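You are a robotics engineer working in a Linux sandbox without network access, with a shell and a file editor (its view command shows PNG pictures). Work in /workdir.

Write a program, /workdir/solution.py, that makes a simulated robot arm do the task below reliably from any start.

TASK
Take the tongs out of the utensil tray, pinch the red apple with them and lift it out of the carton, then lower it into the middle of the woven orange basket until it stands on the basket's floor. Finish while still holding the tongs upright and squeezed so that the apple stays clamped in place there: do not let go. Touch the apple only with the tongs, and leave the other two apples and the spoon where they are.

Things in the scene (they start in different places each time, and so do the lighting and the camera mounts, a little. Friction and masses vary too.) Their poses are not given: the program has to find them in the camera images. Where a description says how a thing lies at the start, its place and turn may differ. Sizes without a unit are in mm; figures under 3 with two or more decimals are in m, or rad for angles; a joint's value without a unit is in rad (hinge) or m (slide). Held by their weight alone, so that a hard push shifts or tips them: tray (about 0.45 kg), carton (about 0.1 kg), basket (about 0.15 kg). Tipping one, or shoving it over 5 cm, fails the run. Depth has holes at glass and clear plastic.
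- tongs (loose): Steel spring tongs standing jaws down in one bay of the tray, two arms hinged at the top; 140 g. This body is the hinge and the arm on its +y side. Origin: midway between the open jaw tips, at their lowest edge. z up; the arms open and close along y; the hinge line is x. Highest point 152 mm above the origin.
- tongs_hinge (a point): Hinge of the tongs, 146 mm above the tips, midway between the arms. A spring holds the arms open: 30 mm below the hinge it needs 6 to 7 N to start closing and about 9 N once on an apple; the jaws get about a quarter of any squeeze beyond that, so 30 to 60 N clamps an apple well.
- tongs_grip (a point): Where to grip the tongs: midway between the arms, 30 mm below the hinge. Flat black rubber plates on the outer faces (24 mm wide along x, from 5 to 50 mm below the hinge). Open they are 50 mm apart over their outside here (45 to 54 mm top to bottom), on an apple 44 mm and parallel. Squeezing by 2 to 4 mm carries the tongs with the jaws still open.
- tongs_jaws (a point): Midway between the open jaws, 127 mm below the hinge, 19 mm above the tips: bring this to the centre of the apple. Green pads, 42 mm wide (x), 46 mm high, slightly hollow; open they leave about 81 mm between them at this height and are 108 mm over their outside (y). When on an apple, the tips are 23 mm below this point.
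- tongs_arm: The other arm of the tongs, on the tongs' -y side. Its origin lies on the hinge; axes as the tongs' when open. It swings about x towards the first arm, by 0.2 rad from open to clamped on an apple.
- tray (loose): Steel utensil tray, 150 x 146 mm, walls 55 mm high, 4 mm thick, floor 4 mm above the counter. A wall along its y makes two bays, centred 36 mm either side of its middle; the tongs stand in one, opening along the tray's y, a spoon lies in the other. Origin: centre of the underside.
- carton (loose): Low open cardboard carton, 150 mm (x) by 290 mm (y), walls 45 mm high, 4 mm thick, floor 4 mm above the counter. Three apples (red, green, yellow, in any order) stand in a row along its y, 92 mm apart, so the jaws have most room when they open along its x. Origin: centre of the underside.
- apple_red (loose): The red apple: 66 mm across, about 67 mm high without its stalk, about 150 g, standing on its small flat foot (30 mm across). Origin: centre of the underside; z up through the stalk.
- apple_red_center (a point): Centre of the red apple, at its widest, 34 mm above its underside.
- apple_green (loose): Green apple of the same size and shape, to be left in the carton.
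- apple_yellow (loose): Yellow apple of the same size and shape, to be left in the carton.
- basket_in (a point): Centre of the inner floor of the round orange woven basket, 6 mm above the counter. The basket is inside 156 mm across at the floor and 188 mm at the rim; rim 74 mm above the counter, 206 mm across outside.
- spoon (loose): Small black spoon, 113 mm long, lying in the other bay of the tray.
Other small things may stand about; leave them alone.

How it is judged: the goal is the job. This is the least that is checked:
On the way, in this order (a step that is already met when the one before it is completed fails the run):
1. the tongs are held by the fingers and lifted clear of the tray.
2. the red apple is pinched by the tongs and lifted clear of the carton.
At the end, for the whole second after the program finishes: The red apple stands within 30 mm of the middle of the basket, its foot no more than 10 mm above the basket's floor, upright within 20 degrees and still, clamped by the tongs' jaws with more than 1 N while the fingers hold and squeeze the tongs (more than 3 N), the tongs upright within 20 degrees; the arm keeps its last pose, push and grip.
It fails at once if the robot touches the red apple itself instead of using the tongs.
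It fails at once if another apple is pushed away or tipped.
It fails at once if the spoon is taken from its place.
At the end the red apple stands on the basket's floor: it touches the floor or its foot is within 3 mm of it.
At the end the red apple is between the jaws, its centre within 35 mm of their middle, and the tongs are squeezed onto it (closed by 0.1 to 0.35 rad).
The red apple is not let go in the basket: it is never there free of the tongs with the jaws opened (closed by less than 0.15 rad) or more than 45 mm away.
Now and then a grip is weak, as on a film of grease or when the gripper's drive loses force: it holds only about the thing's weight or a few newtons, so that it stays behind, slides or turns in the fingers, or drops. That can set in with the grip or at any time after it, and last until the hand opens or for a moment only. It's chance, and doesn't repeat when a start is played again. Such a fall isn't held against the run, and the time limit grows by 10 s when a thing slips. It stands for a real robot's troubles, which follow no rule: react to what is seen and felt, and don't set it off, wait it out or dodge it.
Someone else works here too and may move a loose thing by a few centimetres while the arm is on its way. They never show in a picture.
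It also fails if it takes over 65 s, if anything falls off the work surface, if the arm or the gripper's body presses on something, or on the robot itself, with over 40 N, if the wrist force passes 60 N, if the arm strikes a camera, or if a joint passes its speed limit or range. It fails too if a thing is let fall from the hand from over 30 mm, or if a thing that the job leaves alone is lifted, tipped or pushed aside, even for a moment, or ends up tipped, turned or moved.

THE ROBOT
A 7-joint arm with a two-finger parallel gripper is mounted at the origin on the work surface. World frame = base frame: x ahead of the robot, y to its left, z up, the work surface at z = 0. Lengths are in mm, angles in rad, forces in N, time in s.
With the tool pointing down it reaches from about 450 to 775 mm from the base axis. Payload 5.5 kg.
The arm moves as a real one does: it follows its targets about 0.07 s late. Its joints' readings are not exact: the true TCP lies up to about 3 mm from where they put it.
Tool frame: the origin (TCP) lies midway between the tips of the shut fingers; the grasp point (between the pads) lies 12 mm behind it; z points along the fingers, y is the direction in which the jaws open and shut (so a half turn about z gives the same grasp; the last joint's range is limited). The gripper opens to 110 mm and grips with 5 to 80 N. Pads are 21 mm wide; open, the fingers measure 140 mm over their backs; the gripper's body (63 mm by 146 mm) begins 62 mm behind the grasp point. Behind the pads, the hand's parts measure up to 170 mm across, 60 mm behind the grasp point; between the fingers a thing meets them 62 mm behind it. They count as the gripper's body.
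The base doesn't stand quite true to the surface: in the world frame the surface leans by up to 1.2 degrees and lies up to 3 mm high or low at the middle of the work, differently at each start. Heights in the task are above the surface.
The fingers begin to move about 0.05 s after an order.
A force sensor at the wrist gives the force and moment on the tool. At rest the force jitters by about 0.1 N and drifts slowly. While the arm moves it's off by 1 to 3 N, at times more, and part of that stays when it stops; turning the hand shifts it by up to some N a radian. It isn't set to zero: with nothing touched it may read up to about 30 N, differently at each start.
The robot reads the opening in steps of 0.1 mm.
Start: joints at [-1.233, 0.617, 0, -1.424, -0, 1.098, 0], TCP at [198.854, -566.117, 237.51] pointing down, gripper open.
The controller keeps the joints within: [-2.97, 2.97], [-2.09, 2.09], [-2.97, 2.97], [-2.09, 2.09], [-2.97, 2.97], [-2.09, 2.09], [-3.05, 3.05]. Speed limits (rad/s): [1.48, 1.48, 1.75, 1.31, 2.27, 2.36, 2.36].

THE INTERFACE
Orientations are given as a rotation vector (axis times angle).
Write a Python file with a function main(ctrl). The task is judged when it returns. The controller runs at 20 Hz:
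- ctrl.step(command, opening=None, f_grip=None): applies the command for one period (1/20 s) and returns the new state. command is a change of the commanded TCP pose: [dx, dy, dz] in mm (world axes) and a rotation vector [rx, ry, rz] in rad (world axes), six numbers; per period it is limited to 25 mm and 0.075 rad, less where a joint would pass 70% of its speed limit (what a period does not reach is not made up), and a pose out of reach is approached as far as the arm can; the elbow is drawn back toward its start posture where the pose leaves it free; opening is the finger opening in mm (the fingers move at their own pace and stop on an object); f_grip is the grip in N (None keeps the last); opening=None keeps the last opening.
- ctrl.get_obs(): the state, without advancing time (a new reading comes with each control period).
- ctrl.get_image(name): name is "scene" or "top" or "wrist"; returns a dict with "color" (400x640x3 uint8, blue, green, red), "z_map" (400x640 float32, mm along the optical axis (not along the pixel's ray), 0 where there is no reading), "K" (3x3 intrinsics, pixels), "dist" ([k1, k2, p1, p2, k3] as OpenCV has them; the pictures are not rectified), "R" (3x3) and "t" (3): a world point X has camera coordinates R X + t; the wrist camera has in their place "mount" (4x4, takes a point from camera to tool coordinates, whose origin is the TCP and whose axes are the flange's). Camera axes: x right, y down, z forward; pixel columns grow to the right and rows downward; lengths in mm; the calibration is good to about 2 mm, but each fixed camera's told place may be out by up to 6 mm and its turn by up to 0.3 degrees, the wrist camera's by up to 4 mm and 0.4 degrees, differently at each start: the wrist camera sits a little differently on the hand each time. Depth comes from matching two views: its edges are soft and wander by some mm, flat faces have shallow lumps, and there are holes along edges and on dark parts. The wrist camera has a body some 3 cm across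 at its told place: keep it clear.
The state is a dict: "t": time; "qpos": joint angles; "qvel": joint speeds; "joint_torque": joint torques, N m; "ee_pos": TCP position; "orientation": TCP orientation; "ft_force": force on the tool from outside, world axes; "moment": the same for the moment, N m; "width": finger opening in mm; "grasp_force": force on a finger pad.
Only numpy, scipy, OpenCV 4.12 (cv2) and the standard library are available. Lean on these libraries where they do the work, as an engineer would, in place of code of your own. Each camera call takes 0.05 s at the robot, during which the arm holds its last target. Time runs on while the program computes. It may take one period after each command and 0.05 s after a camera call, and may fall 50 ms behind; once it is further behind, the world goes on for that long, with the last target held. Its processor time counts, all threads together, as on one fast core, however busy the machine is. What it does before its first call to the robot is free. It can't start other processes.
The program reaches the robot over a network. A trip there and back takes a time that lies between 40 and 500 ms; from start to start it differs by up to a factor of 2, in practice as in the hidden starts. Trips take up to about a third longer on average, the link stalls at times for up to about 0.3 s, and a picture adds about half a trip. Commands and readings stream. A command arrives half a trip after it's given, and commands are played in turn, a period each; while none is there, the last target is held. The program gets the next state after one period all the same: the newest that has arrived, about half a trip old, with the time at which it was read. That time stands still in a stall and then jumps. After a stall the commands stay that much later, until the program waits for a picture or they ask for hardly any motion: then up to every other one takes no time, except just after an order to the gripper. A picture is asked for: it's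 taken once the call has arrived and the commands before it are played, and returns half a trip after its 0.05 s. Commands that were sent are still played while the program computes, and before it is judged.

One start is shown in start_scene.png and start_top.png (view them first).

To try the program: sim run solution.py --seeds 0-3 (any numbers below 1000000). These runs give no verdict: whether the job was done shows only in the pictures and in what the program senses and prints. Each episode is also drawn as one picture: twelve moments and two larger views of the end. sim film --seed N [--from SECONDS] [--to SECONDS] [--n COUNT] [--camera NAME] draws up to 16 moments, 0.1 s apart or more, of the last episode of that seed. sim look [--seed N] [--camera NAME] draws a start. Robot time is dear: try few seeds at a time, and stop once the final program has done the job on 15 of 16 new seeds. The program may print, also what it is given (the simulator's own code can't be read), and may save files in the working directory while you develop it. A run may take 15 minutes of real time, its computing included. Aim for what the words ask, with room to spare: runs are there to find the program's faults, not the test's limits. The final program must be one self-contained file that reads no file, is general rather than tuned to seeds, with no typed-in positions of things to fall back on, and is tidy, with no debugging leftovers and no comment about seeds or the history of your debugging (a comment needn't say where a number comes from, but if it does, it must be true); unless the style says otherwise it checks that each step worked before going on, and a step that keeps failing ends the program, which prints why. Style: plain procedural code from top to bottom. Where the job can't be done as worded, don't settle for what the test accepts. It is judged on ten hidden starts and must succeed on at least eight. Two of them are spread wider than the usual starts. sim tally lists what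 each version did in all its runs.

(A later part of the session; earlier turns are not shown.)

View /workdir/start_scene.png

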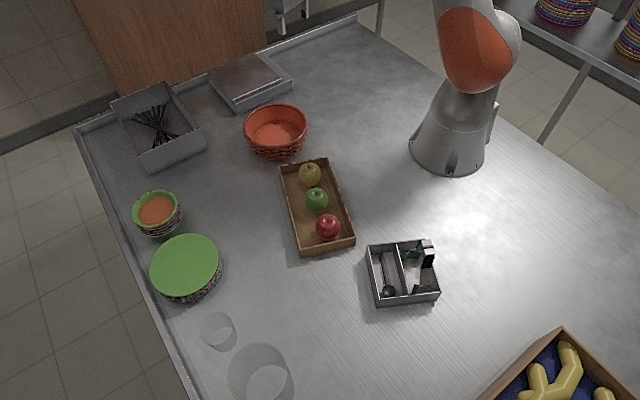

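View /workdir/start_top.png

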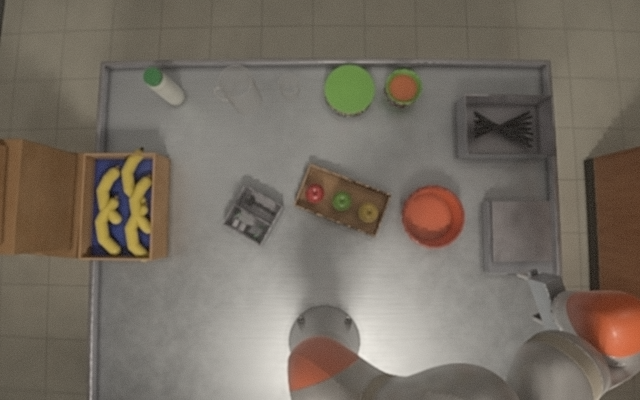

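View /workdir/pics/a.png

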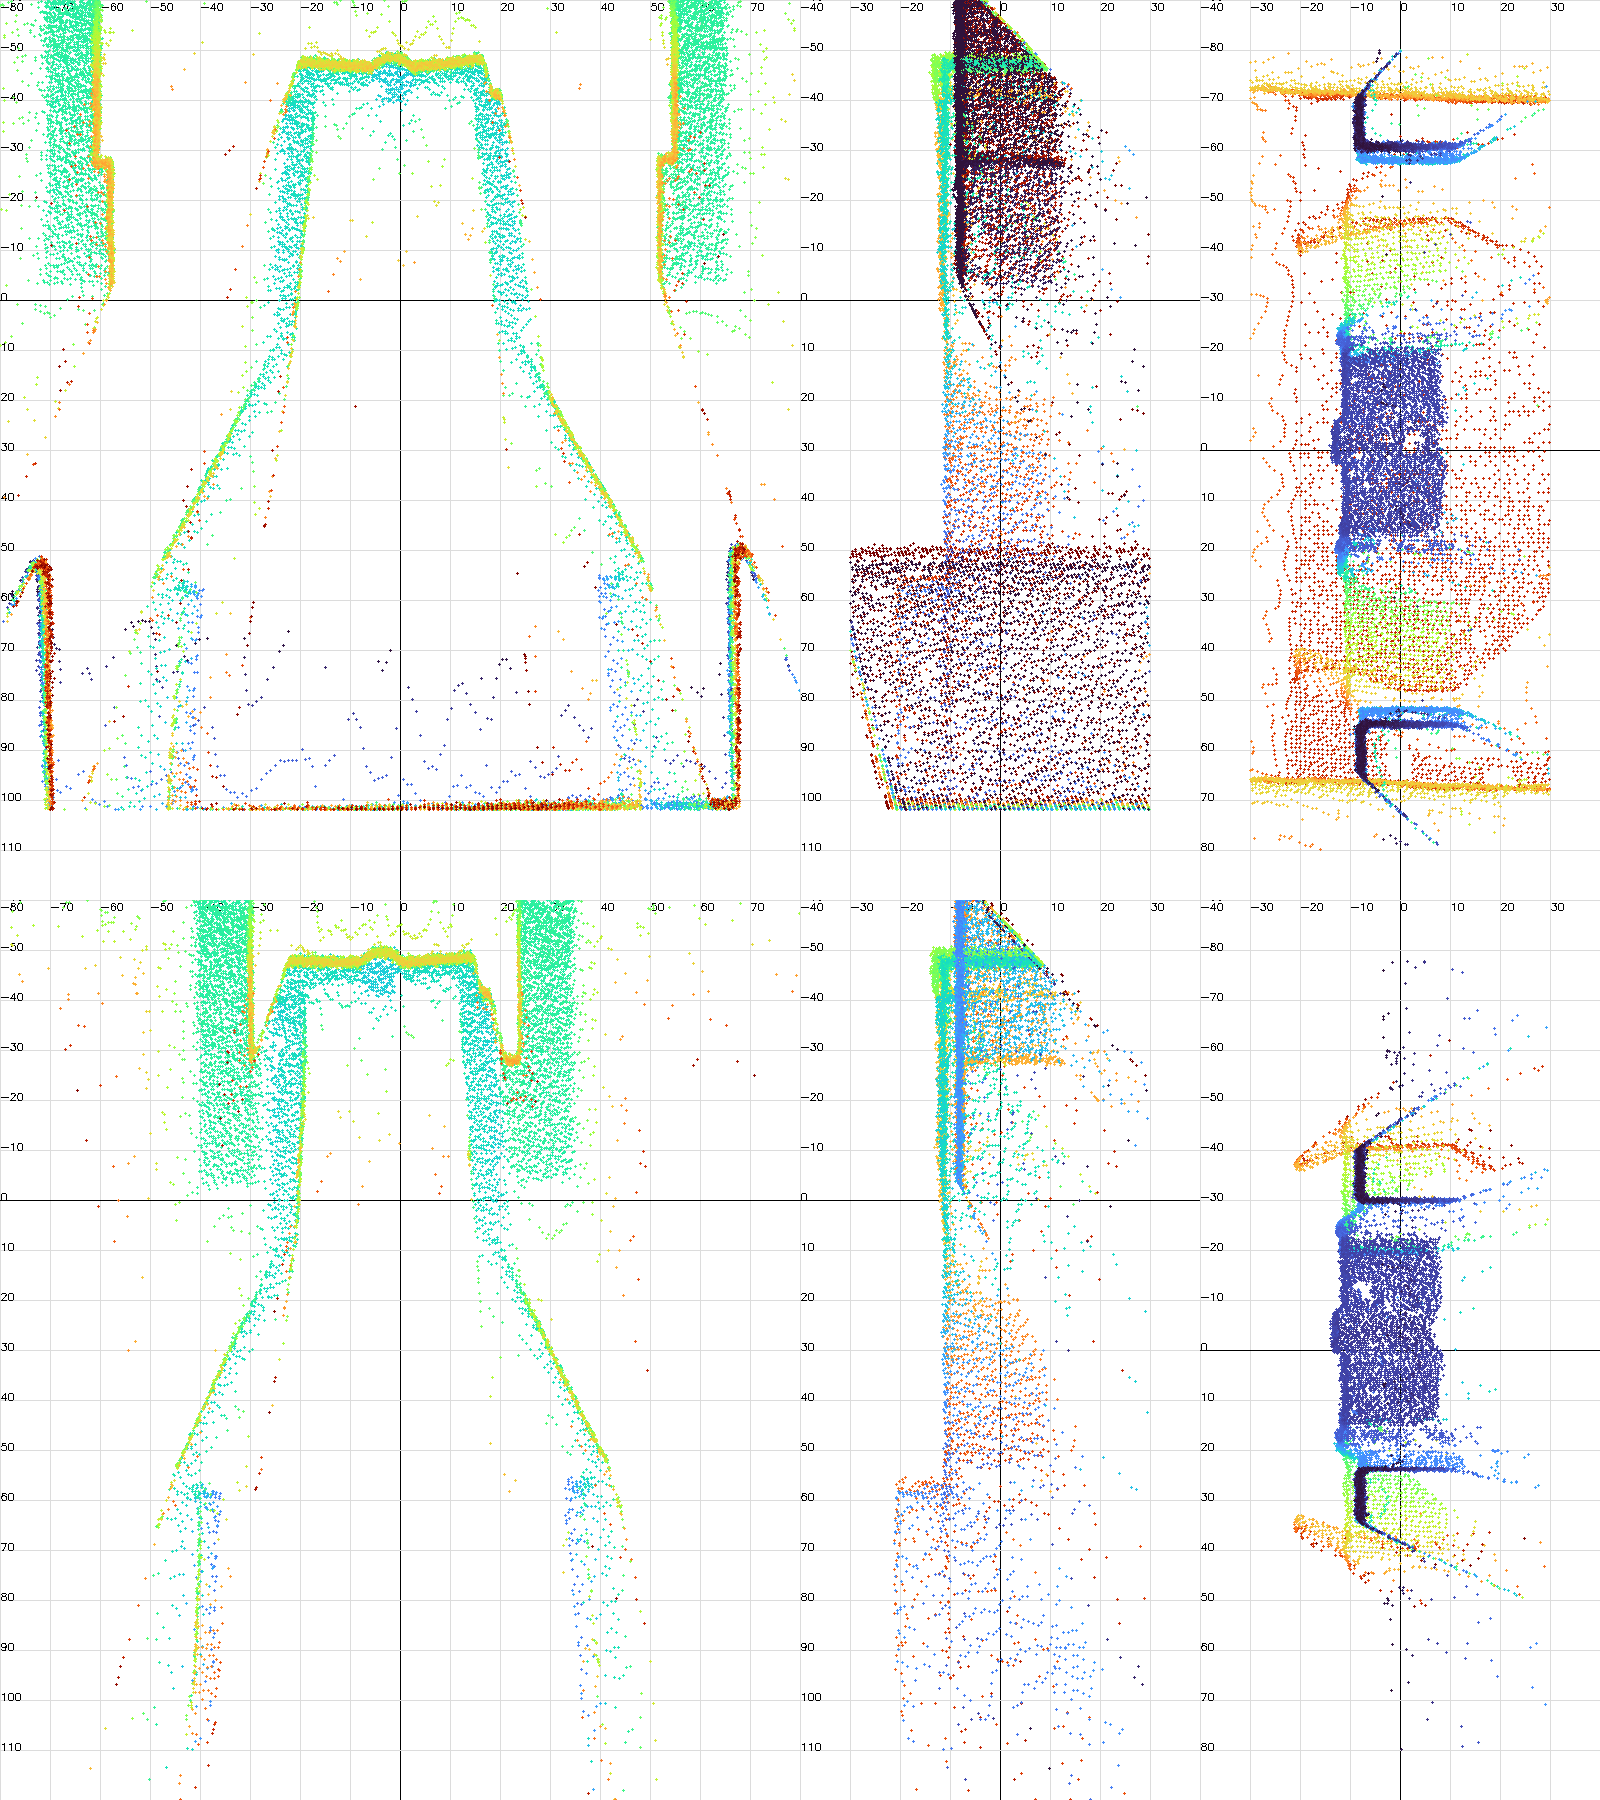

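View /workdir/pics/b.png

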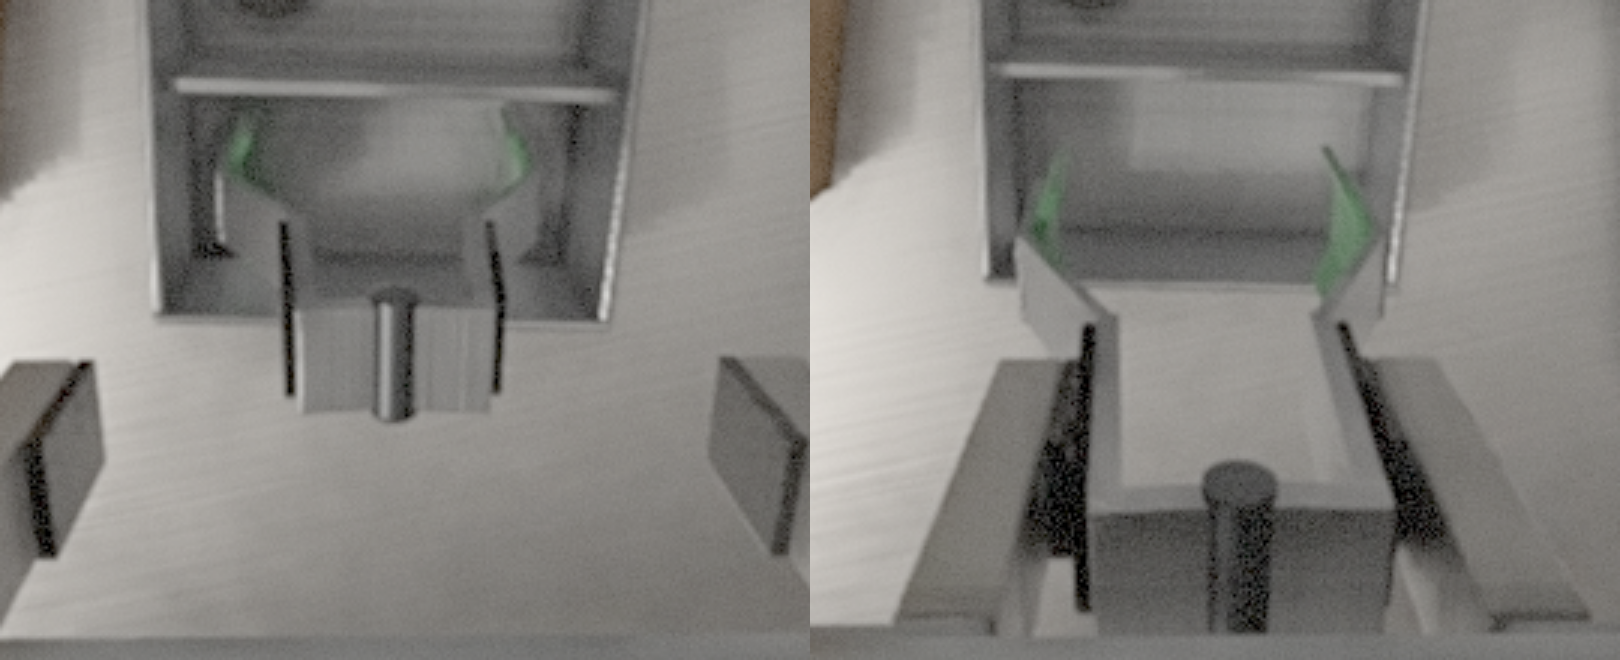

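```bash
cd /workdir; cat > solution.py <<'E'
"""Take the tongs from the tray, pinch the red apple and hold it on the basket's floor.

Lengths are in mm. Poses are 4x4 matrices in the counter frame (the base frame, levelled
so that the counter is z = 0). The tongs' frame lies on their hinge and has its axes like
the tool's: z towards the tips, y along the opening.
"""
from types import SimpleNamespace

import cv2
import numpy as np
from scipy import ndimage
from scipy.optimize import least_squares
from scipy.spatial.transform import Rotation

PERIOD = 0.05
TCP_BELOW_HINGE = 42.0
JAWS_BELOW_HINGE = 127.0
TIPS_BELOW_HINGE = 146.0
APPLE_RADIUS = 33.0
APPLE_CENTRE = 34.0
RIM_RADIUS = 98.0
TRAVEL_TIPS = 108.0
CARRY_OPENING = 49.3
GRIP_FORCE = 55.0
# One arm of the open tongs: (y, z) of both ends, half thickness, half width, hollow.
TONGS_STRIPS = (((0.0, -1.5), (18.0, -2.5), 2.2, 10.0, 0.0),
                ((19.0, -1.0), (24.0, 54.0), 2.8, 10.5, 0.0),
                ((24.0, 55.0), (47.5, 98.0), 1.5, 10.0, 0.0),
                ((48.5, 101.0), (49.5, 144.0), 2.5, 21.0, 6.0))


class StepFailed(Exception):
    """A step did not work; the message says why."""


# ---------------------------------------------------------------- poses

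def pose(position, rotation=np.eye(3)):
    T = np.eye(4)
    T[:3, :3], T[:3, 3] = rotation, position
    return T


def apply(T, points):
    return points @ T[:3, :3].T + T[:3, 3]


def turn(rotvec):
    return Rotation.from_rotvec(rotvec).as_matrix()


def rotvec_of(rotation):
    return Rotation.from_matrix(rotation).as_rotvec()


def downward(yaw):
    """Rotation with z straight down and y at the given heading."""
    c, s = np.cos(yaw), np.sin(yaw)
    return np.array([[-s, c, 0], [c, s, 0], [0, 0, -1.0]])


def heading(T):
    return np.arctan2(T[1, 1], T[0, 1])


def tilt(T):
    return np.arccos(np.clip(-T[2, 2], -1, 1))


def nearest_half_turn(yaw, reference):
    return reference + (yaw - reference + np.pi / 2) % np.pi - np.pi / 2


def neutral_yaw(position):
    """Heading of the jaws with the last joint in the middle of its range."""
    return np.arctan2(position[1], position[0]) + np.pi / 2


def raised(T, dz):
    return pose([0, 0, dz]) @ T


# ---------------------------------------------------------------- motion

def measured_hand(robot):
    return robot.level @ pose(robot.obs["ee_pos"], turn(robot.obs["orientation"]))


def send(robot, target, opening=None):
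    """Command the given hand pose for one period."""
    to_world = robot.level[:3, :3].T
    shift = to_world @ (target[:3, 3] - robot.hand[:3, 3])
    spin = to_world @ rotvec_of(target[:3, :3] @ robot.hand[:3, :3].T)
    robot.obs = robot.ctrl.step([*shift, *spin], opening=opening, f_grip=GRIP_FORCE)
    robot.hand = target


def wait(robot, seconds):
    for _ in range(round(seconds / PERIOD)):
        send(robot, robot.hand)


def elbow_angle(T):
    wrist = T[:3, 3] - 284 * T[:3, 2] - [0, 0, 360]
    return np.arccos(np.clip((wrist @ wrist - 420 ** 2 - 400 ** 2) / (2 * 420 * 400), -1, 1))


def move(robot, goal, speed=380.0, check=None, opening=None):
    """Move smoothly to the goal, swinging round the base; check() runs every period."""
    ends = (robot.hand, goal)
    polar = np.array([[np.hypot(*T[:2, 3]), np.arctan2(T[1, 3], T[0, 3]), T[2, 3]] for T in ends])
    first, last = (turn([0, 0, -p[1]]) @ T[:3, :3] for p, T in zip(polar, ends))
    spin = rotvec_of(last @ first.T)
    dr, swing, dz = polar[1] - polar[0]
    length = np.linalg.norm([dr, swing * polar[:, 0].max(), dz])
    at_top_speed = max(length / speed, abs(swing) / 0.85, np.linalg.norm(spin) / 1.3,
                       np.linalg.norm(spin + [0, 0, swing]) / 1.3,
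                       abs(elbow_angle(goal) - elbow_angle(robot.hand)) / 0.6)
    duration = max(at_top_speed * np.pi / 2, np.sqrt(length / 200), 2 * PERIOD)
    steps = int(np.ceil(duration / PERIOD))
    for u in (1 - np.cos(np.linspace(0, np.pi, steps + 1)[1:])) / 2:
        r, bearing, z = polar[0] + u * (polar[1] - polar[0])
        send(robot, pose([r * np.cos(bearing), r * np.sin(bearing), z],
                         turn([0, 0, bearing]) @ turn(u * spin) @ first), opening)
        if check:
            check(robot)


def mean_force(robot, periods=4):
    forces = []
    for _ in range(periods):
        send(robot, robot.hand)
        forces.append(robot.obs["ft_force"])
    return np.mean(forces, axis=0)


def force_guard(robot, limit):
    """A check for move() that fails when the wrist force changes by more than the limit."""
    free = np.array(robot.obs["ft_force"])

    def check(robot):
        if np.linalg.norm(robot.obs["ft_force"] - free) > limit:
            raise StepFailed("ran into something on the way down")
    return check


def set_fingers(robot, opening):
    """Order an opening and wait until the fingers have reached it or stopped."""
    send(robot, robot.hand, opening)
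    start = changed = robot.obs["t"]
    width = robot.obs["width"]
    while abs(robot.obs["width"] - opening) > 0.6:
        send(robot, robot.hand)
        now = robot.obs["t"]
        if abs(robot.obs["width"] - width) > 0.25:
            changed, width = now, robot.obs["width"]
        if (now - start > 0.3 + robot.trip and now - changed > 0.25) or now - start > 3:
            break


# ---------------------------------------------------------------- pictures

def camera_points(robot, name, image):
    """Points in camera coordinates, NaN where depth is missing or smeared over an edge."""
    depth = image["z_map"]
    if name not in robot.rays:
        pixels = np.dstack(np.meshgrid(np.arange(depth.shape[1]), np.arange(depth.shape[0])))
        flat = cv2.undistortPoints(pixels.reshape(-1, 1, 2).astype(np.float32), image["K"], image["dist"])
        robot.rays[name] = np.dstack([flat.reshape(*depth.shape, 2), np.ones_like(depth)])
    good = depth > 0
    if name == "wrist":
        kernel = np.ones((3, 3), np.uint8)
        spread = cv2.dilate(depth, kernel) - cv2.erode(np.where(good, depth, np.float32(1e4)), kernel)
        good &= spread < 0.07 * depth
    return robot.rays[name][good] * depth[good, None], good


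def look(robot, name="wrist"):
    """Take a picture with the arm at rest; gives its points and their HSV colours."""
    wait(robot, 0.2)
    image = robot.ctrl.get_image(name)
    robot.obs = robot.ctrl.get_obs()
    robot.hand = measured_hand(robot)
    points, good = camera_points(robot, name, image)
    if name == "wrist":
        camera = robot.hand @ pose(-robot.mount_error) @ image["mount"]
    else:
        camera = robot.level @ np.linalg.inv(pose(image["t"], image["R"]))
    hsv = cv2.cvtColor(cv2.blur(image["color"], (3, 3)), cv2.COLOR_BGR2HSV)[good].astype(np.int16)
    hsv[hsv[:, 0] > 135, 0] -= 180
    return SimpleNamespace(points=apply(camera.astype(np.float32), points), hsv=hsv, hand=robot.hand)


def distance_xy(points, centre):
    return np.hypot(points[:, 0] - centre[0], points[:, 1] - centre[1])


def within(values, low, high):
    return (values > low) & (values < high)


def thinned(points, count):
    return points[::max(1, len(points) // count)].astype(float)


def in_work_area(points):
    return within(distance_xy(points, (0, 0)), 330, 880) & (points[:, 0] > 100) & (abs(points[:, 1]) < 620)


def clusters(points, cell, least):
    """Groups of points that hang together when seen from above, largest first."""
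    if len(points) == 0:
        return []
    cells = tuple(((points[:, :2] - points[:, :2].min(0)) // cell).astype(int).T)
    grid = np.zeros([c.max() + 1 for c in cells], bool)
    grid[cells] = True
    labels = ndimage.label(grid, np.ones((3, 3)))[0][cells]
    sizes = np.bincount(labels)
    return [points[labels == i] for i in np.argsort(-sizes) if sizes[i] >= least]


def long_axis(points):
    x, y = np.linalg.eigh(np.cov(points[:, :2].T))[1][:, 1]
    return np.arctan2(y, x)


def is_red(view):
    return within(view.hsv[:, 0], -14, 4) & (view.hsv[:, 1] > 90)


def is_orange(view):
    return within(view.hsv[:, 0], 1, 14) & (view.hsv[:, 1] > 100)


def counter_frame(view):
    """Transform that levels the view's counter onto z = 0."""
    points = thinned(view.points[in_work_area(view.points) & (abs(view.points[:, 2]) < 30)], 4000)
    rows = np.c_[points[:, :2], np.ones(len(points))]
    a, b, c = least_squares(lambda p: rows @ p - points[:, 2], [0, 0, np.median(points[:, 2])],
                            loss="cauchy", f_scale=2).x
    return pose([0, 0, -c], turn([-b, a, 0]))


def mount_error(view, width):
    """How far the wrist camera's points are off, judged by where it sees the open fingers."""
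    points = apply(np.linalg.inv(view.hand), view.points)
    x, y, z = points.T
    fingers = (abs(x) < 18) & within(abs(y) - width / 2, -8, 22) & within(z, -50, 8)
    shanks = fingers & (z < -33)
    front = np.percentile(x[shanks], 25)
    inner = shanks & within(x - front, 4, 16)
    middle = (np.median(y[inner & (y > 0)]) + np.median(y[inner & (y < 0)])) / 2
    tips = np.percentile(z[fingers & (abs(x - front) < 1.5)], 99.5)
    error = np.array([front + 10.5, middle, tips])
    return np.clip(np.nan_to_num(error), -5.5, 5.5)


def tongs_distance(points, closing):
    """Signed distance of points, given in the tongs' frame, from the tongs' surface."""
    x, side = abs(points[:, 0]), abs(points[:, 1])
    c, s = np.cos(closing / 2), np.sin(closing / 2)
    y, z = c * side + s * points[:, 2], c * points[:, 2] - s * side
    nearest = np.inf
    for (y0, z0), (y1, z1), thickness, width, hollow in TONGS_STRIPS:
        dy, dz = y + hollow * np.minimum(x / width, 1) ** 2 - y0, z - z0
        u = np.clip((dy * (y1 - y0) + dz * (z1 - z0)) / ((y1 - y0) ** 2 + (z1 - z0) ** 2), 0, 1)
        across, along = np.hypot(dy - u * (y1 - y0), dz - u * (z1 - z0)) - thickness, x - width
        outside = np.hypot(np.maximum(across, 0), np.maximum(along, 0))
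        nearest = np.minimum(nearest, outside + np.minimum(np.maximum(across, along), 0))
    return nearest


def fit_tongs(points, guess, closing):
    """Fit the tongs' shape; gives pose, closing angle and the share of points explained."""
    points = points[np.unique((points // 2.5).astype(int) @ [1, 1 << 12, 1 << 24], return_index=True)[1]]
    local = apply(np.linalg.inv(guess), thinned(points, 700))

    def residuals(p):
        return tongs_distance((local - p[:3]) @ turn(p[3:6] / 100), p[6] / 100)

    p = np.r_[np.zeros(6), 100 * closing]
    for scale in (5.0, 1.0):
        p = least_squares(residuals, p, loss="cauchy", f_scale=scale, max_nfev=20, ftol=1e-4).x
    return guess @ pose(p[:3], turn(p[3:6] / 100)), p[6] / 100, np.mean(abs(residuals(p)) < 2.5)


def spot_tongs(points):
    """Rough pose of standing tongs: a small, free-standing top at the height of their hinge."""
    points = points[in_work_area(points) & within(points[:, 2], 25, 230)]
    for top in clusters(points[within(points[:, 2], 132, 170)], 6, 15):
        centre = np.median(top, axis=0)
        r, z = distance_xy(points, centre), points[:, 2]
        crowded = np.sum(within(r, 60, 85) & (z > 100)) + np.sum((r < 60) & (z > 170))
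        if np.ptp(top[:, :2], axis=0).max() < 75 and crowded < 0.3 * len(top):
            yaw = nearest_half_turn(long_axis(points[(r < 60) & (z > 85)]), neutral_yaw(centre))
            return pose(centre - [0, 0, 4], downward(yaw))
    raise StepFailed("no standing tongs in sight")


def beyond_hand(view):
    """Points of a wrist view that lie ahead of the fingertips."""
    return (view.points - view.hand[:3, 3]) @ view.hand[:3, 2] > 8


def locate_tongs(view, near):
    points = view.points[beyond_hand(view) & (distance_xy(view.points, near) < 160)]
    guess = spot_tongs(points)
    points = points[(distance_xy(points, guess[:3, 3]) < 58) & (points[:, 2] > guess[2, 3] - 82)]
    tongs, _, share = fit_tongs(points, guess, 0.0)
    print("  tongs", np.round(tongs[:3, 3], 1), round(heading(tongs), 3), round(tilt(tongs), 3), round(_, 3), round(share, 2))
    if share < 0.7:
        raise StepFailed("what stands there does not look like the tongs")
    return tongs


def tongs_in_hand(robot, view):
    """Pose of the lifted tongs in the tool frame, and how far they are closed."""
    points = apply(np.linalg.inv(view.hand), view.points)
    x, y, z = points.T
    fingers = (abs(y) > robot.obs["width"] / 2 - 1) & (z < 4) & (abs(x) < 14)
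    keep = (abs(x) < 30 + 0.4 * np.maximum(z, 0)) & (abs(y) < 60) & within(z, -58, 112) & ~fingers & ~is_red(view)
    if keep.sum() < 500:
        raise StepFailed("the tongs are not in the hand")
    held, closing, share = fit_tongs(points[keep], robot.held, 0.1)
    print("  held", np.round(held[:3, 3], 1), np.round(rotvec_of(held[:3, :3]), 3), round(closing, 3), round(share, 2), robot.obs["width"], round(robot.obs["grasp_force"], 1))
    if share < 0.6:
        raise StepFailed("the tongs cannot be made out in the hand")
    return held, closing


def locate_apple(view, low, high, least):
    """Centre of the red apple, looked for between two heights."""
    points = view.points[is_red(view) & within(view.points[:, 2], low, high) & in_work_area(view.points)]
    for blob in clusters(points, 6, least):
        blob = thinned(blob, 500)
        start = [*np.median(blob[:, :2], axis=0), np.percentile(blob[:, 2], 95) - APPLE_RADIUS]
        fit = least_squares(lambda c: np.linalg.norm(blob - c, axis=1) - APPLE_RADIUS, start,
                            loss="cauchy", f_scale=1.5)
        print("  apple", np.round(fit.x, 1), np.round(np.mean(abs(fit.fun) < 4), 2), len(blob))
        if np.mean(abs(fit.fun) < 4) > 0.6:
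            return fit.x
    raise StepFailed("the red apple is not in sight")


def floor_height(points, centre, inner, outer):
    z = points[within(distance_xy(points, centre), inner, outer) & (abs(points[:, 2]) < 20), 2]
    if len(z) < 30:
        raise StepFailed("the floor is hidden")
    return float(np.median(z))


def locate_basket(view):
    """Middle of the basket, from the circle of its rim."""
    points = view.points[is_orange(view) & within(view.points[:, 2], 56, 88) & in_work_area(view.points)]
    for rim in clusters(points, 12, 80):
        rim = thinned(rim, 600)
        start = cv2.minEnclosingCircle(rim[:, :2].astype(np.float32))[0]
        fit = least_squares(lambda c: distance_xy(rim, c) - RIM_RADIUS, start, loss="cauchy", f_scale=4)
        print("  basket", np.round(fit.x, 1), np.round(np.mean(abs(fit.fun) < 10), 2), len(rim), np.round(np.median(fit.fun), 1))
        if np.mean(abs(fit.fun) < 10) > 0.7 and np.ptp(rim[:, :2], axis=0).max() > 140:
            return fit.x
    raise StepFailed("the basket is not in sight")


def jaw_room(view, apple, yaws):
    """For each heading, the gap between the open jaws and whatever stands round the apple."""
    offset = view.points - apple
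    near = within(distance_xy(offset, (0, 0)), APPLE_RADIUS + 7, 100) & within(offset[:, 2], -16, 45)
    x, y = thinned(offset[near & ~is_red(view)], 3000)[:, :2].T
    if len(x) < 10:
        return np.full(len(yaws), 40.0)
    c, s = np.cos(yaws)[:, None], np.sin(yaws)[:, None]
    gaps = np.hypot(np.maximum(abs(c * x + s * y) - 50, 0), np.maximum(abs(c * y - s * x) - 21, 0))
    return np.partition(gaps, 4, axis=1)[:, 4]


def roomy_yaw(view, apple, preferred):
    """Heading for the jaws that leaves them room, without turning more than is useful."""
    yaws = neutral_yaw(apple) + np.radians(np.arange(-120, 121, 3))
    room = jaw_room(view, apple, yaws)
    best = np.argmax(np.minimum(room, 20) - 5 * abs(yaws - preferred))
    print("  room", round(yaws[best], 2), round(room[best], 1), round(room.max(), 1))
    return yaws[best], room[best]


# ---------------------------------------------------------------- steps

def hand_for(robot, jaws, yaw):
    """Hand pose that has the tongs upright with the middle of their jaws at a point."""
    return pose(np.add(jaws, [0, 0, JAWS_BELOW_HINGE]), downward(yaw)) @ np.linalg.inv(robot.held)


def holding_check(robot):
    if robot.obs["grasp_force"] < 1:
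        print("  light", robot.obs["t"], robot.obs["width"])


def take_tongs(robot, tongs):
    robot.held = pose([0, 0, -TCP_BELOW_HINGE])
    for _ in range(4):
        hover = tongs @ pose([0, 0, -32])
        if np.linalg.norm(hover[:2, 3] - robot.hand[:2, 3]) > 80:
            hover = raised(hover, 30)
        move(robot, hover)
        expected, tongs = tongs, locate_tongs(look(robot), tongs[:3, 3])
        tongs[:3, :3] = downward(nearest_half_turn(heading(tongs), heading(expected)))
        if np.linalg.norm(tongs[:3, 3] - expected[:3, 3]) < 2.5:
            break
    else:
        raise StepFailed("the tongs do not stay put")
    move(robot, tongs @ pose([0, 0, -25]))
    move(robot, tongs @ pose([0, 0, TCP_BELOW_HINGE]), 100, force_guard(robot, 12), opening=80)
    set_fingers(robot, 58)
    for opening in np.linspace(58, CARRY_OPENING, 8):
        send(robot, robot.hand, opening)
    wait(robot, 0.25)
    move(robot, raised(robot.hand, TRAVEL_TIPS - 4), 200, holding_check)
    robot.held, _ = tongs_in_hand(robot, look(robot))


def pinch_apple(robot, apple, yaw):
    for _ in range(4):
        move(robot, hand_for(robot, [*apple[:2], TRAVEL_TIPS + 19], yaw), check=holding_check)
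        view = look(robot)
        robot.held, _ = tongs_in_hand(robot, view)
        expected, apple = apple, locate_apple(view, 25, 95, 200)
        floor = floor_height(view.points, apple, 38, 60)
        print("  floor", floor)
        before = yaw
        yaw, room = roomy_yaw(view, apple, yaw)
        if np.linalg.norm(apple[:2] - expected[:2]) < 2.5 and abs(yaw - before) < 0.2:
            break
    else:
        raise StepFailed("the apple does not stay put")
    move(robot, hand_for(robot, [*apple[:2], TRAVEL_TIPS + 10], yaw))
    move(robot, hand_for(robot, [*apple[:2], floor + APPLE_CENTRE], yaw), 100, force_guard(robot, 7))
    look(robot)
    for opening in np.linspace(CARRY_OPENING, 38, 12):
        send(robot, robot.hand, opening)
    set_fingers(robot, 25)
    look(robot)
    print("  squeezed", robot.obs["width"], robot.obs["grasp_force"])
    move(robot, raised(robot.hand, 95), 200, holding_check)
    view = look(robot)
    robot.held, _ = tongs_in_hand(robot, view)
    apple = locate_apple(view, 80, 200, 200)
    print("  apple in tongs", apply(np.linalg.inv(robot.hand @ robot.held), apple))


def lower_into_basket(robot, basket):
    yaw = heading(robot.hand @ robot.held) + neutral_yaw(basket) - neutral_yaw(robot.hand[:3, 3])
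    for _ in range(4):
        move(robot, hand_for(robot, [*basket, 133], yaw), check=holding_check)
        view = look(robot)
        robot.held, _ = tongs_in_hand(robot, view)
        expected, basket = basket, locate_basket(view)
        if np.linalg.norm(basket - expected) < 4:
            break
    floor = floor_height(view.points, basket, 0, 65)
    move(robot, hand_for(robot, [*basket, floor + APPLE_CENTRE + 6], yaw), 130, force_guard(robot, 10))
    view = look(robot)
    print("  floor", floor, floor_height(view.points, basket, 0, 65))
    locate_apple(view, 20, 100, 200)
    free = mean_force(robot)
    for i in range(60):
        send(robot, raised(robot.hand, -0.2))
        if robot.obs["ft_force"][2] - free[2] > 2:
            break
    print("  touch", i * 0.2, mean_force(robot, 6) - free, mean_force(robot, 4) - free)
    view = look(robot)
    tongs_in_hand(robot, view)
    locate_apple(view, 20, 100, 200)
    locate_basket(view)


def main(ctrl):
    robot = SimpleNamespace(ctrl=ctrl, obs=ctrl.get_obs(), level=np.eye(4), rays={},
                            mount_error=np.zeros(3), trip=0.1)
    robot.hand = measured_hand(robot)
    try:
        view = look(robot, "top")
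        robot.level = counter_frame(view)
        view.points = apply(robot.level, view.points)
        robot.hand = measured_hand(robot)
        tongs = spot_tongs(view.points)
        apple = locate_apple(view, 35, 95, 25)
        basket = locate_basket(view)
        yaw, _ = roomy_yaw(view, apple, heading(tongs) + neutral_yaw(apple) - neutral_yaw(tongs[:3, 3]))
        robot.mount_error = mount_error(look(robot), robot.obs["width"])
        print("mount", robot.mount_error, robot.obs["t"])
        take_tongs(robot, tongs)
        print("taken", robot.obs["t"])
        pinch_apple(robot, apple, yaw)
        print("pinched", robot.obs["t"])
        lower_into_basket(robot, basket)
        print("done", robot.obs["t"])
    except StepFailed as reason:
        print("Giving up:", reason)
E
cat > dev/wrap.txt <<'E'


_main = main
def main(ctrl):
    import pickle
    log = {"img": [], "obs": []}
    class P:
        def step(s, c, opening=None, f_grip=None):
            o = ctrl.step(c, opening=opening, f_grip=f_grip); log["obs"].append((o, opening)); return o
        def get_obs(s): return ctrl.get_obs()
        def get_image(s, n):
            im = ctrl.get_image(n); log["img"].append((n, im, ctrl.get_obs())); return im
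    try:
        _main(P())
    finally:
        k = int(log["img"][0][1]["color"].sum()) % 100000
        print("LOG", k)
        pickle.dump(log, open("data/r%d.pkl" % k, "wb"))
E
cat > dev/run.sh <<'E'
cd /workdir; cat solution.py dev/wrap.txt > dev/logged.py; sim run dev/logged.py --seeds $1
E
cat > dev/t1.py <<'E'
import sys,pickle,glob,time; sys.path.insert(0,'.')
from solution import *
class C:
    def __init__(s,d): s.d=d
    def step(s,*a,**k): return s.d['o']
    def get_obs(s): return s.d['o']
    def get_image(s,n): return s.d[n]
def mk(d):
    r=SimpleNamespace(ctrl=C(d),obs=d['o'],level=np.eye(4),rays={},mount_error=np.zeros(3),trip=.1); r.hand=measured_hand(r); return r
if __name__=='__main__':
  for f in sorted(glob.glob('data/g*.pkl')):
    r=mk(pickle.load(open(f,'rb'))); t=time.process_time()
    v=look(r,'top'); r.level=counter_frame(v); v.points=apply(r.level,v.points)
    T=spot_tongs(v.points); print(f,T[:3,3].round(),heading(T)); a=locate_apple(v,35,95,25); b=locate_basket(v); roomy_yaw(v,a,1.57)
    k=(np.linalg.norm(v.points-a,axis=1)<38)&(v.points[:,2]>50); k2=(distance_xy(v.points,b)<103)&(v.points[:,2]>56)
    print('  ',np.percentile(v.hsv[k],[10,50,90],0).T.ravel(),np.percentile(v.hsv[k2],[10,50,90],0).T.ravel())
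    print('  mount',mount_error(look(r),110.3).round(1),time.process_time()-t)
    if '9793' in f: R=r; R.mount_error=mount_error(look(r),110.3)
  for n,im,o in pickle.load(open('data/probe.pkl','rb')):
    R.ctrl=C({'o':o,'wrist':im}); t=time.process_time(); v=look(R); print(n,time.process_time()-t)
    if n in 'abc': locate_tongs(v,o['ee_pos'])
    if n=='f': R.held=pose([0,0,-42]); tongs_in_hand(R,v)
    print(time.process_time()-t)
E
OMP_NUM_THREADS=1 python3 dev/t1.py
```

```text
data/g1009.pkl [ 380. -284.  146.] 1.2411871925898383
  apple [472.4   1.4  38.5] 0.89 150
  basket [359.6 398.8] 1.0 516 -3.2
  room 2.99 18.8 18.8
   [  2.    2.    5.  147.  169.  183.   82.   95.  107.4] [  6.    7.    7.  122.  154.  185.4 107.  121.  144.4]
  mount [ 4.1 -2.3 -0.6] 0.19561875900000003
data/g2010.pkl [372. 392. 148.] 1.7211058953668346
  apple [619.6  69.2  37.9] 0.88 155
  basket [ 566.2 -338.9] 1.0 533 -3.4
  room 2.73 12.3 12.6
   [  1.    2.    5.  135.1 163.  185.9  87.1 113.  133.9] [  6.    6.    7.  117.6 156.  180.   91.2 101.  124. ]
  mount [-1.8 -2.3 -0.6] 0.21003545700000004
data/g4203.pkl [456. 277. 146.] 1.3058429835647658
  apple [ 638.2 -149.9   39.2] 0.91 169
  basket [ 523.8 -307.9] 1.0 553 -2.6
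  room 2.65 15.5 16.9
   [  2.    2.    5.  137.6 164.  180.   82.6 114.  137.8] [  6.   6.   7. 113. 149. 183.  95. 108. 130.]
  mount [ 0.2 -1.6 -4.8] 0.18238017000000006
data/g4912.pkl [ 532. -239.  146.] 1.3441548753763302
  apple [600.  -58.5  38.1] 0.88 166
  basket [481.4 295.7] 0.99 547 -3.5
  room 2.73 14.5 14.5
   [  1.    2.    6.  153.  166.  180.   79.8  91.  104. ] [  5.   6.   7. 115. 150. 185. 107. 123. 146.]
  mount [-0.1 -1.5 -0.3] 0.19904566600000018
data/g549.pkl [ 351. -303.  148.] 1.6821686631584871
  apple [558.2 -20.3  38.3] 0.89 136
  basket [425.4 387.2] 0.96 569 -3.7
  room 0.8 13.9 13.9
   [  2.    3.    6.  150.  172.  185.5  67.   78.   90.5] [  6.    7.    7.  140.  172.  198.2  71.   80.  100. ]
  mount [ 1.6  0.1 -4.2] 0.19528093699999993
data/g5726.pkl [521. 335. 147.] 1.6742891325627896
  apple [625.4 122.4  39. ] 0.86 174
  basket [ 447.5 -350.2] 0.96 594 -4.1
  room 0.19 16.7 16.9
   [  1.    2.    5.2 132.  158.  182.2  79.  119.  145.2] [  5.   6.   6. 124. 153. 191.  94. 109. 138.]
  mount [ 0.8 -0.3 -4. ] 0.19244284199999995
data/g6173.pkl [531. 283. 146.] 2.060570307036027
  apple [632.2 -66.6  39.1] 0.89 170
  basket [ 415.1 -309.5] 0.94 549 -4.3
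  room 1.52 11.7 14.6
   [  1.    2.    5.  150.  166.  179.   88.6 113.  128. ] [  6.   6.   7. 125. 161. 193.  84. 101. 125.]
  mount [ 2.3  1.2 -3.2] 0.19092644199999986
data/g6861.pkl [ 539. -304.  146.] 1.2178282609815207
  apple [596.4 -72.6  37.2] 0.94 183
  basket [535.3 363.9] 0.99 492 -3.0
  room 2.71 9.3 10.6
   [  2.    2.    4.  140.6 164.  173.   87.6 115.  136. ] [  6.    6.    7.   83.3 138.  211.   96.1 115.  148. ]
  mount [ 3.8 -1.9 -2.4] 0.1913102470000001
data/g7359.pkl [ 559. -309.  146.] 1.4139581684350757
  apple [540.1 -33.1  40.8] 0.88 179
  basket [479.7 442.6] 0.23 861 5.6
  basket [ 558.3 -127.3] 0.44 210 0.4
  basket [ 918.1 -288.4] 0.76 165 -0.2
Traceback (most recent call last):
  File "/workdir/dev/t1.py", line 14, in <module>
    T=spot_tongs(v.points); print(f,T[:3,3].round(),heading(T)); a=locate_apple(v,35,95,25); b=locate_basket(v); roomy_yaw(v,a,1.57)
                                                                                               ~~~~~~~~~~~~~^^^
  File "/workdir/solution.py", line 362, in locate_basket
    raise StepFailed("the basket is not in sight")
solution.StepFailed: the basket is not in sight
```

```bash
cd /workdir; python3 - <<'E'
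s=open('solution.py').read()
a=s.index('def locate_basket'); b=s.index('def jaw_room')
s=s[:a]+'''def locate_basket(view):
    """Middle of the basket: the best match of a ring to orange points at its rim's height."""
    points = view.points[is_orange(view) & within(view.points[:, 2], 56, 88) & in_work_area(view.points)]
    cell, corner = 5.0, np.array([0.0, -700.0])
    grid = np.zeros((200, 280), np.float32)
    grid[tuple(((points[:, :2] - corner) // cell).astype(int).T)] = 1
    radius = cell * np.hypot(*np.mgrid[-25:26, -25:26])
    ring = abs(radius - RIM_RADIUS) < 6
    score = cv2.filter2D(grid, -1, (ring * 1.0 - 0.5 * (radius < 75)) / ring.sum())
    if score.max() < 0.2:
        raise StepFailed("the basket is not in sight")
    start = corner + cell * (np.array(np.unravel_index(score.argmax(), score.shape)) + 0.5)
    rim = thinned(points[abs(distance_xy(points, start) - RIM_RADIUS) < 14], 600)
    fit = least_squares(lambda c: distance_xy(rim, c[:2]) - c[2], [*start, RIM_RADIUS], loss="cauchy", f_scale=4)
    print("  basket", np.round(fit.x, 1), score.max())
    return fit.x[:2]


'''+s[b:]
s=s.replace("RIM_RADIUS = 98.0","RIM_RADIUS = 95.0").replace("-14, 4) &","-14, 6) &").replace("[front + 10.5, middle, tips]","[front + 9.8, middle, tips + 2.3]")
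s=s.replace("- 5 * abs(yaws - preferred)","- 1.5 * abs(yaws - preferred)")
s=s.replace('''        yaw, room = roomy_yaw(view, apple, yaw)
''','''        print("  now room", jaw_room(view, apple, np.array([yaw])))
        if jaw_room(view, apple, np.array([yaw]))[0] < 8:
            yaw, room = roomy_yaw(view, apple, yaw)
''')
open('solution.py','w').write(s)
E
OMP_NUM_THREADS=1 python3 dev/t1.py | grep -v '^   \['
```

```text
data/g1009.pkl [ 380. -284.  146.] 1.2411871925898383
  apple [472.6   2.4  38.3] 0.91 210
  basket [359.1 399.3  94.8] 0.760274
  room 2.94 18.7 18.7
  mount [ 3.4 -2.3  1.7] 0.21642771299999997
data/g2010.pkl [372. 392. 148.] 1.7211058953668346
  apple [620.   70.   37.6] 0.9 201
  basket [ 566.4 -339.4   94.7] 0.83219177
  room 0.27 12.4 12.4
  mount [-2.5 -2.3  1.7] 0.201085426
data/g4203.pkl [456. 277. 146.] 1.3058429835647658
  apple [ 638.2 -150.4   39.5] 0.92 235
  basket [ 524.  -308.1   95.4] 0.8047945
  room 2.96 16.9 16.9
  mount [-0.5 -1.6 -2.5] 0.20382606600000008
data/g4912.pkl [ 532. -239.  146.] 1.3441548753763302
  apple [415.1 295.7  61.3] 0.16 267
  apple [600.4 -58.   38.3] 0.88 223
  basket [481.7 296.6  94.3] 0.8458904
  room 2.73 14.7 14.7
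  mount [-0.8 -1.5  2. ] 0.1976023819999999
data/g549.pkl [ 351. -303.  148.] 1.6821686631584871
  apple [559.5 -20.3  38.6] 0.89 198
  basket [425.4 389.5  93.8] 0.7808219
  room 0.75 15.7 15.7
  mount [ 0.9  0.1 -1.9] 0.20385865400000003
data/g5726.pkl [521. 335. 147.] 1.6742891325627896
  apple [ 507.2 -325.3   60.1] 0.15 313
  apple [625.8 122.6  39.1] 0.89 228
  basket [ 447.1 -351.1   93.7] 0.8527397
  room 0.14 17.3 17.3
  mount [ 0.1 -0.3 -1.7] 0.25827077900000006
data/g6173.pkl [531. 283. 146.] 2.060570307036027
  apple [633.4 -67.3  39.1] 0.9 226
  basket [ 415.8 -311.2   93.4] 0.8184931
  room 0.47 16.2 16.2
  mount [ 1.6  1.2 -0.9] 0.16701791300000002
data/g6861.pkl [ 539. -304.  146.] 1.2178282609815207
  apple [596.6 -72.   36.8] 0.91 235
  basket [537.1 363.9  94.5] 0.69863015
  room 0.04 10.8 10.8
  mount [ 3.1 -1.9 -0.1] 0.16056867499999972
data/g7359.pkl [ 559. -309.  146.] 1.4139581684350757
  apple [540.3 -32.9  41. ] 0.9 239
  basket [479.6 410.9  94.5] 0.7876712
  room 0.36 17.2 17.2
  mount [2.4 0.9 1.6] 0.16327133499999968
data/g926.pkl [610. 267. 147.] 1.1760621077846896
  apple [638.1 -86.3  40.1] 0.82 215
  basket [ 457.4 -289.4   94.5] 0.81164384
  room 0.7 4.4 4.4
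  mount [-0.1 -2.9 -2.2] 0.15850587399999982
data/g9793.pkl [ 394. -363.  146.] 1.264863141732043
  apple [ 527.3 -115.3   39.2] 0.94 225
  basket [453.6 275.3  93.7] 0.739726
  room 1.93 13.7 14.7
  mount [ 1.9 -2.8 -2.2] 0.16143455000000007
data/g9994.pkl [ 530. -381.  147.] 1.4381744415762419
  apple [613.2  42.5  39.7] 0.89 205
  basket [512.7 361.9  94.8] 0.8356164
  room 3.0 19.3 19.3
  mount [ 0.1 -2.7 -3.2] 0.24420314600000026
a 0.0252054239999997
  tongs [ 395.3 -360.2  145.3] 1.345 0.016 0.001 0.96
0.079757619
b 0.025661545000000174
  tongs [ 394.4 -363.1  145.4] 1.339 0.017 0.005 0.97
0.0680611080000002
c 0.02410055600000005
  tongs [ 394.5 -363.6  145.4] 1.34 0.014 -0.005 0.97
0.09007995500000021
d 0.023693909000000346
0.02372913100000007
e 0.024654756000000333
0.024694291000000312
f 0.027806853999999603
  held [ -3.6  -0.1 -41.6] [-0.014  0.013 -0.001] 0.095 0.98 48.14 5.5
0.08349946799999985
g 0.026687353999999885
0.026726191999999926
```

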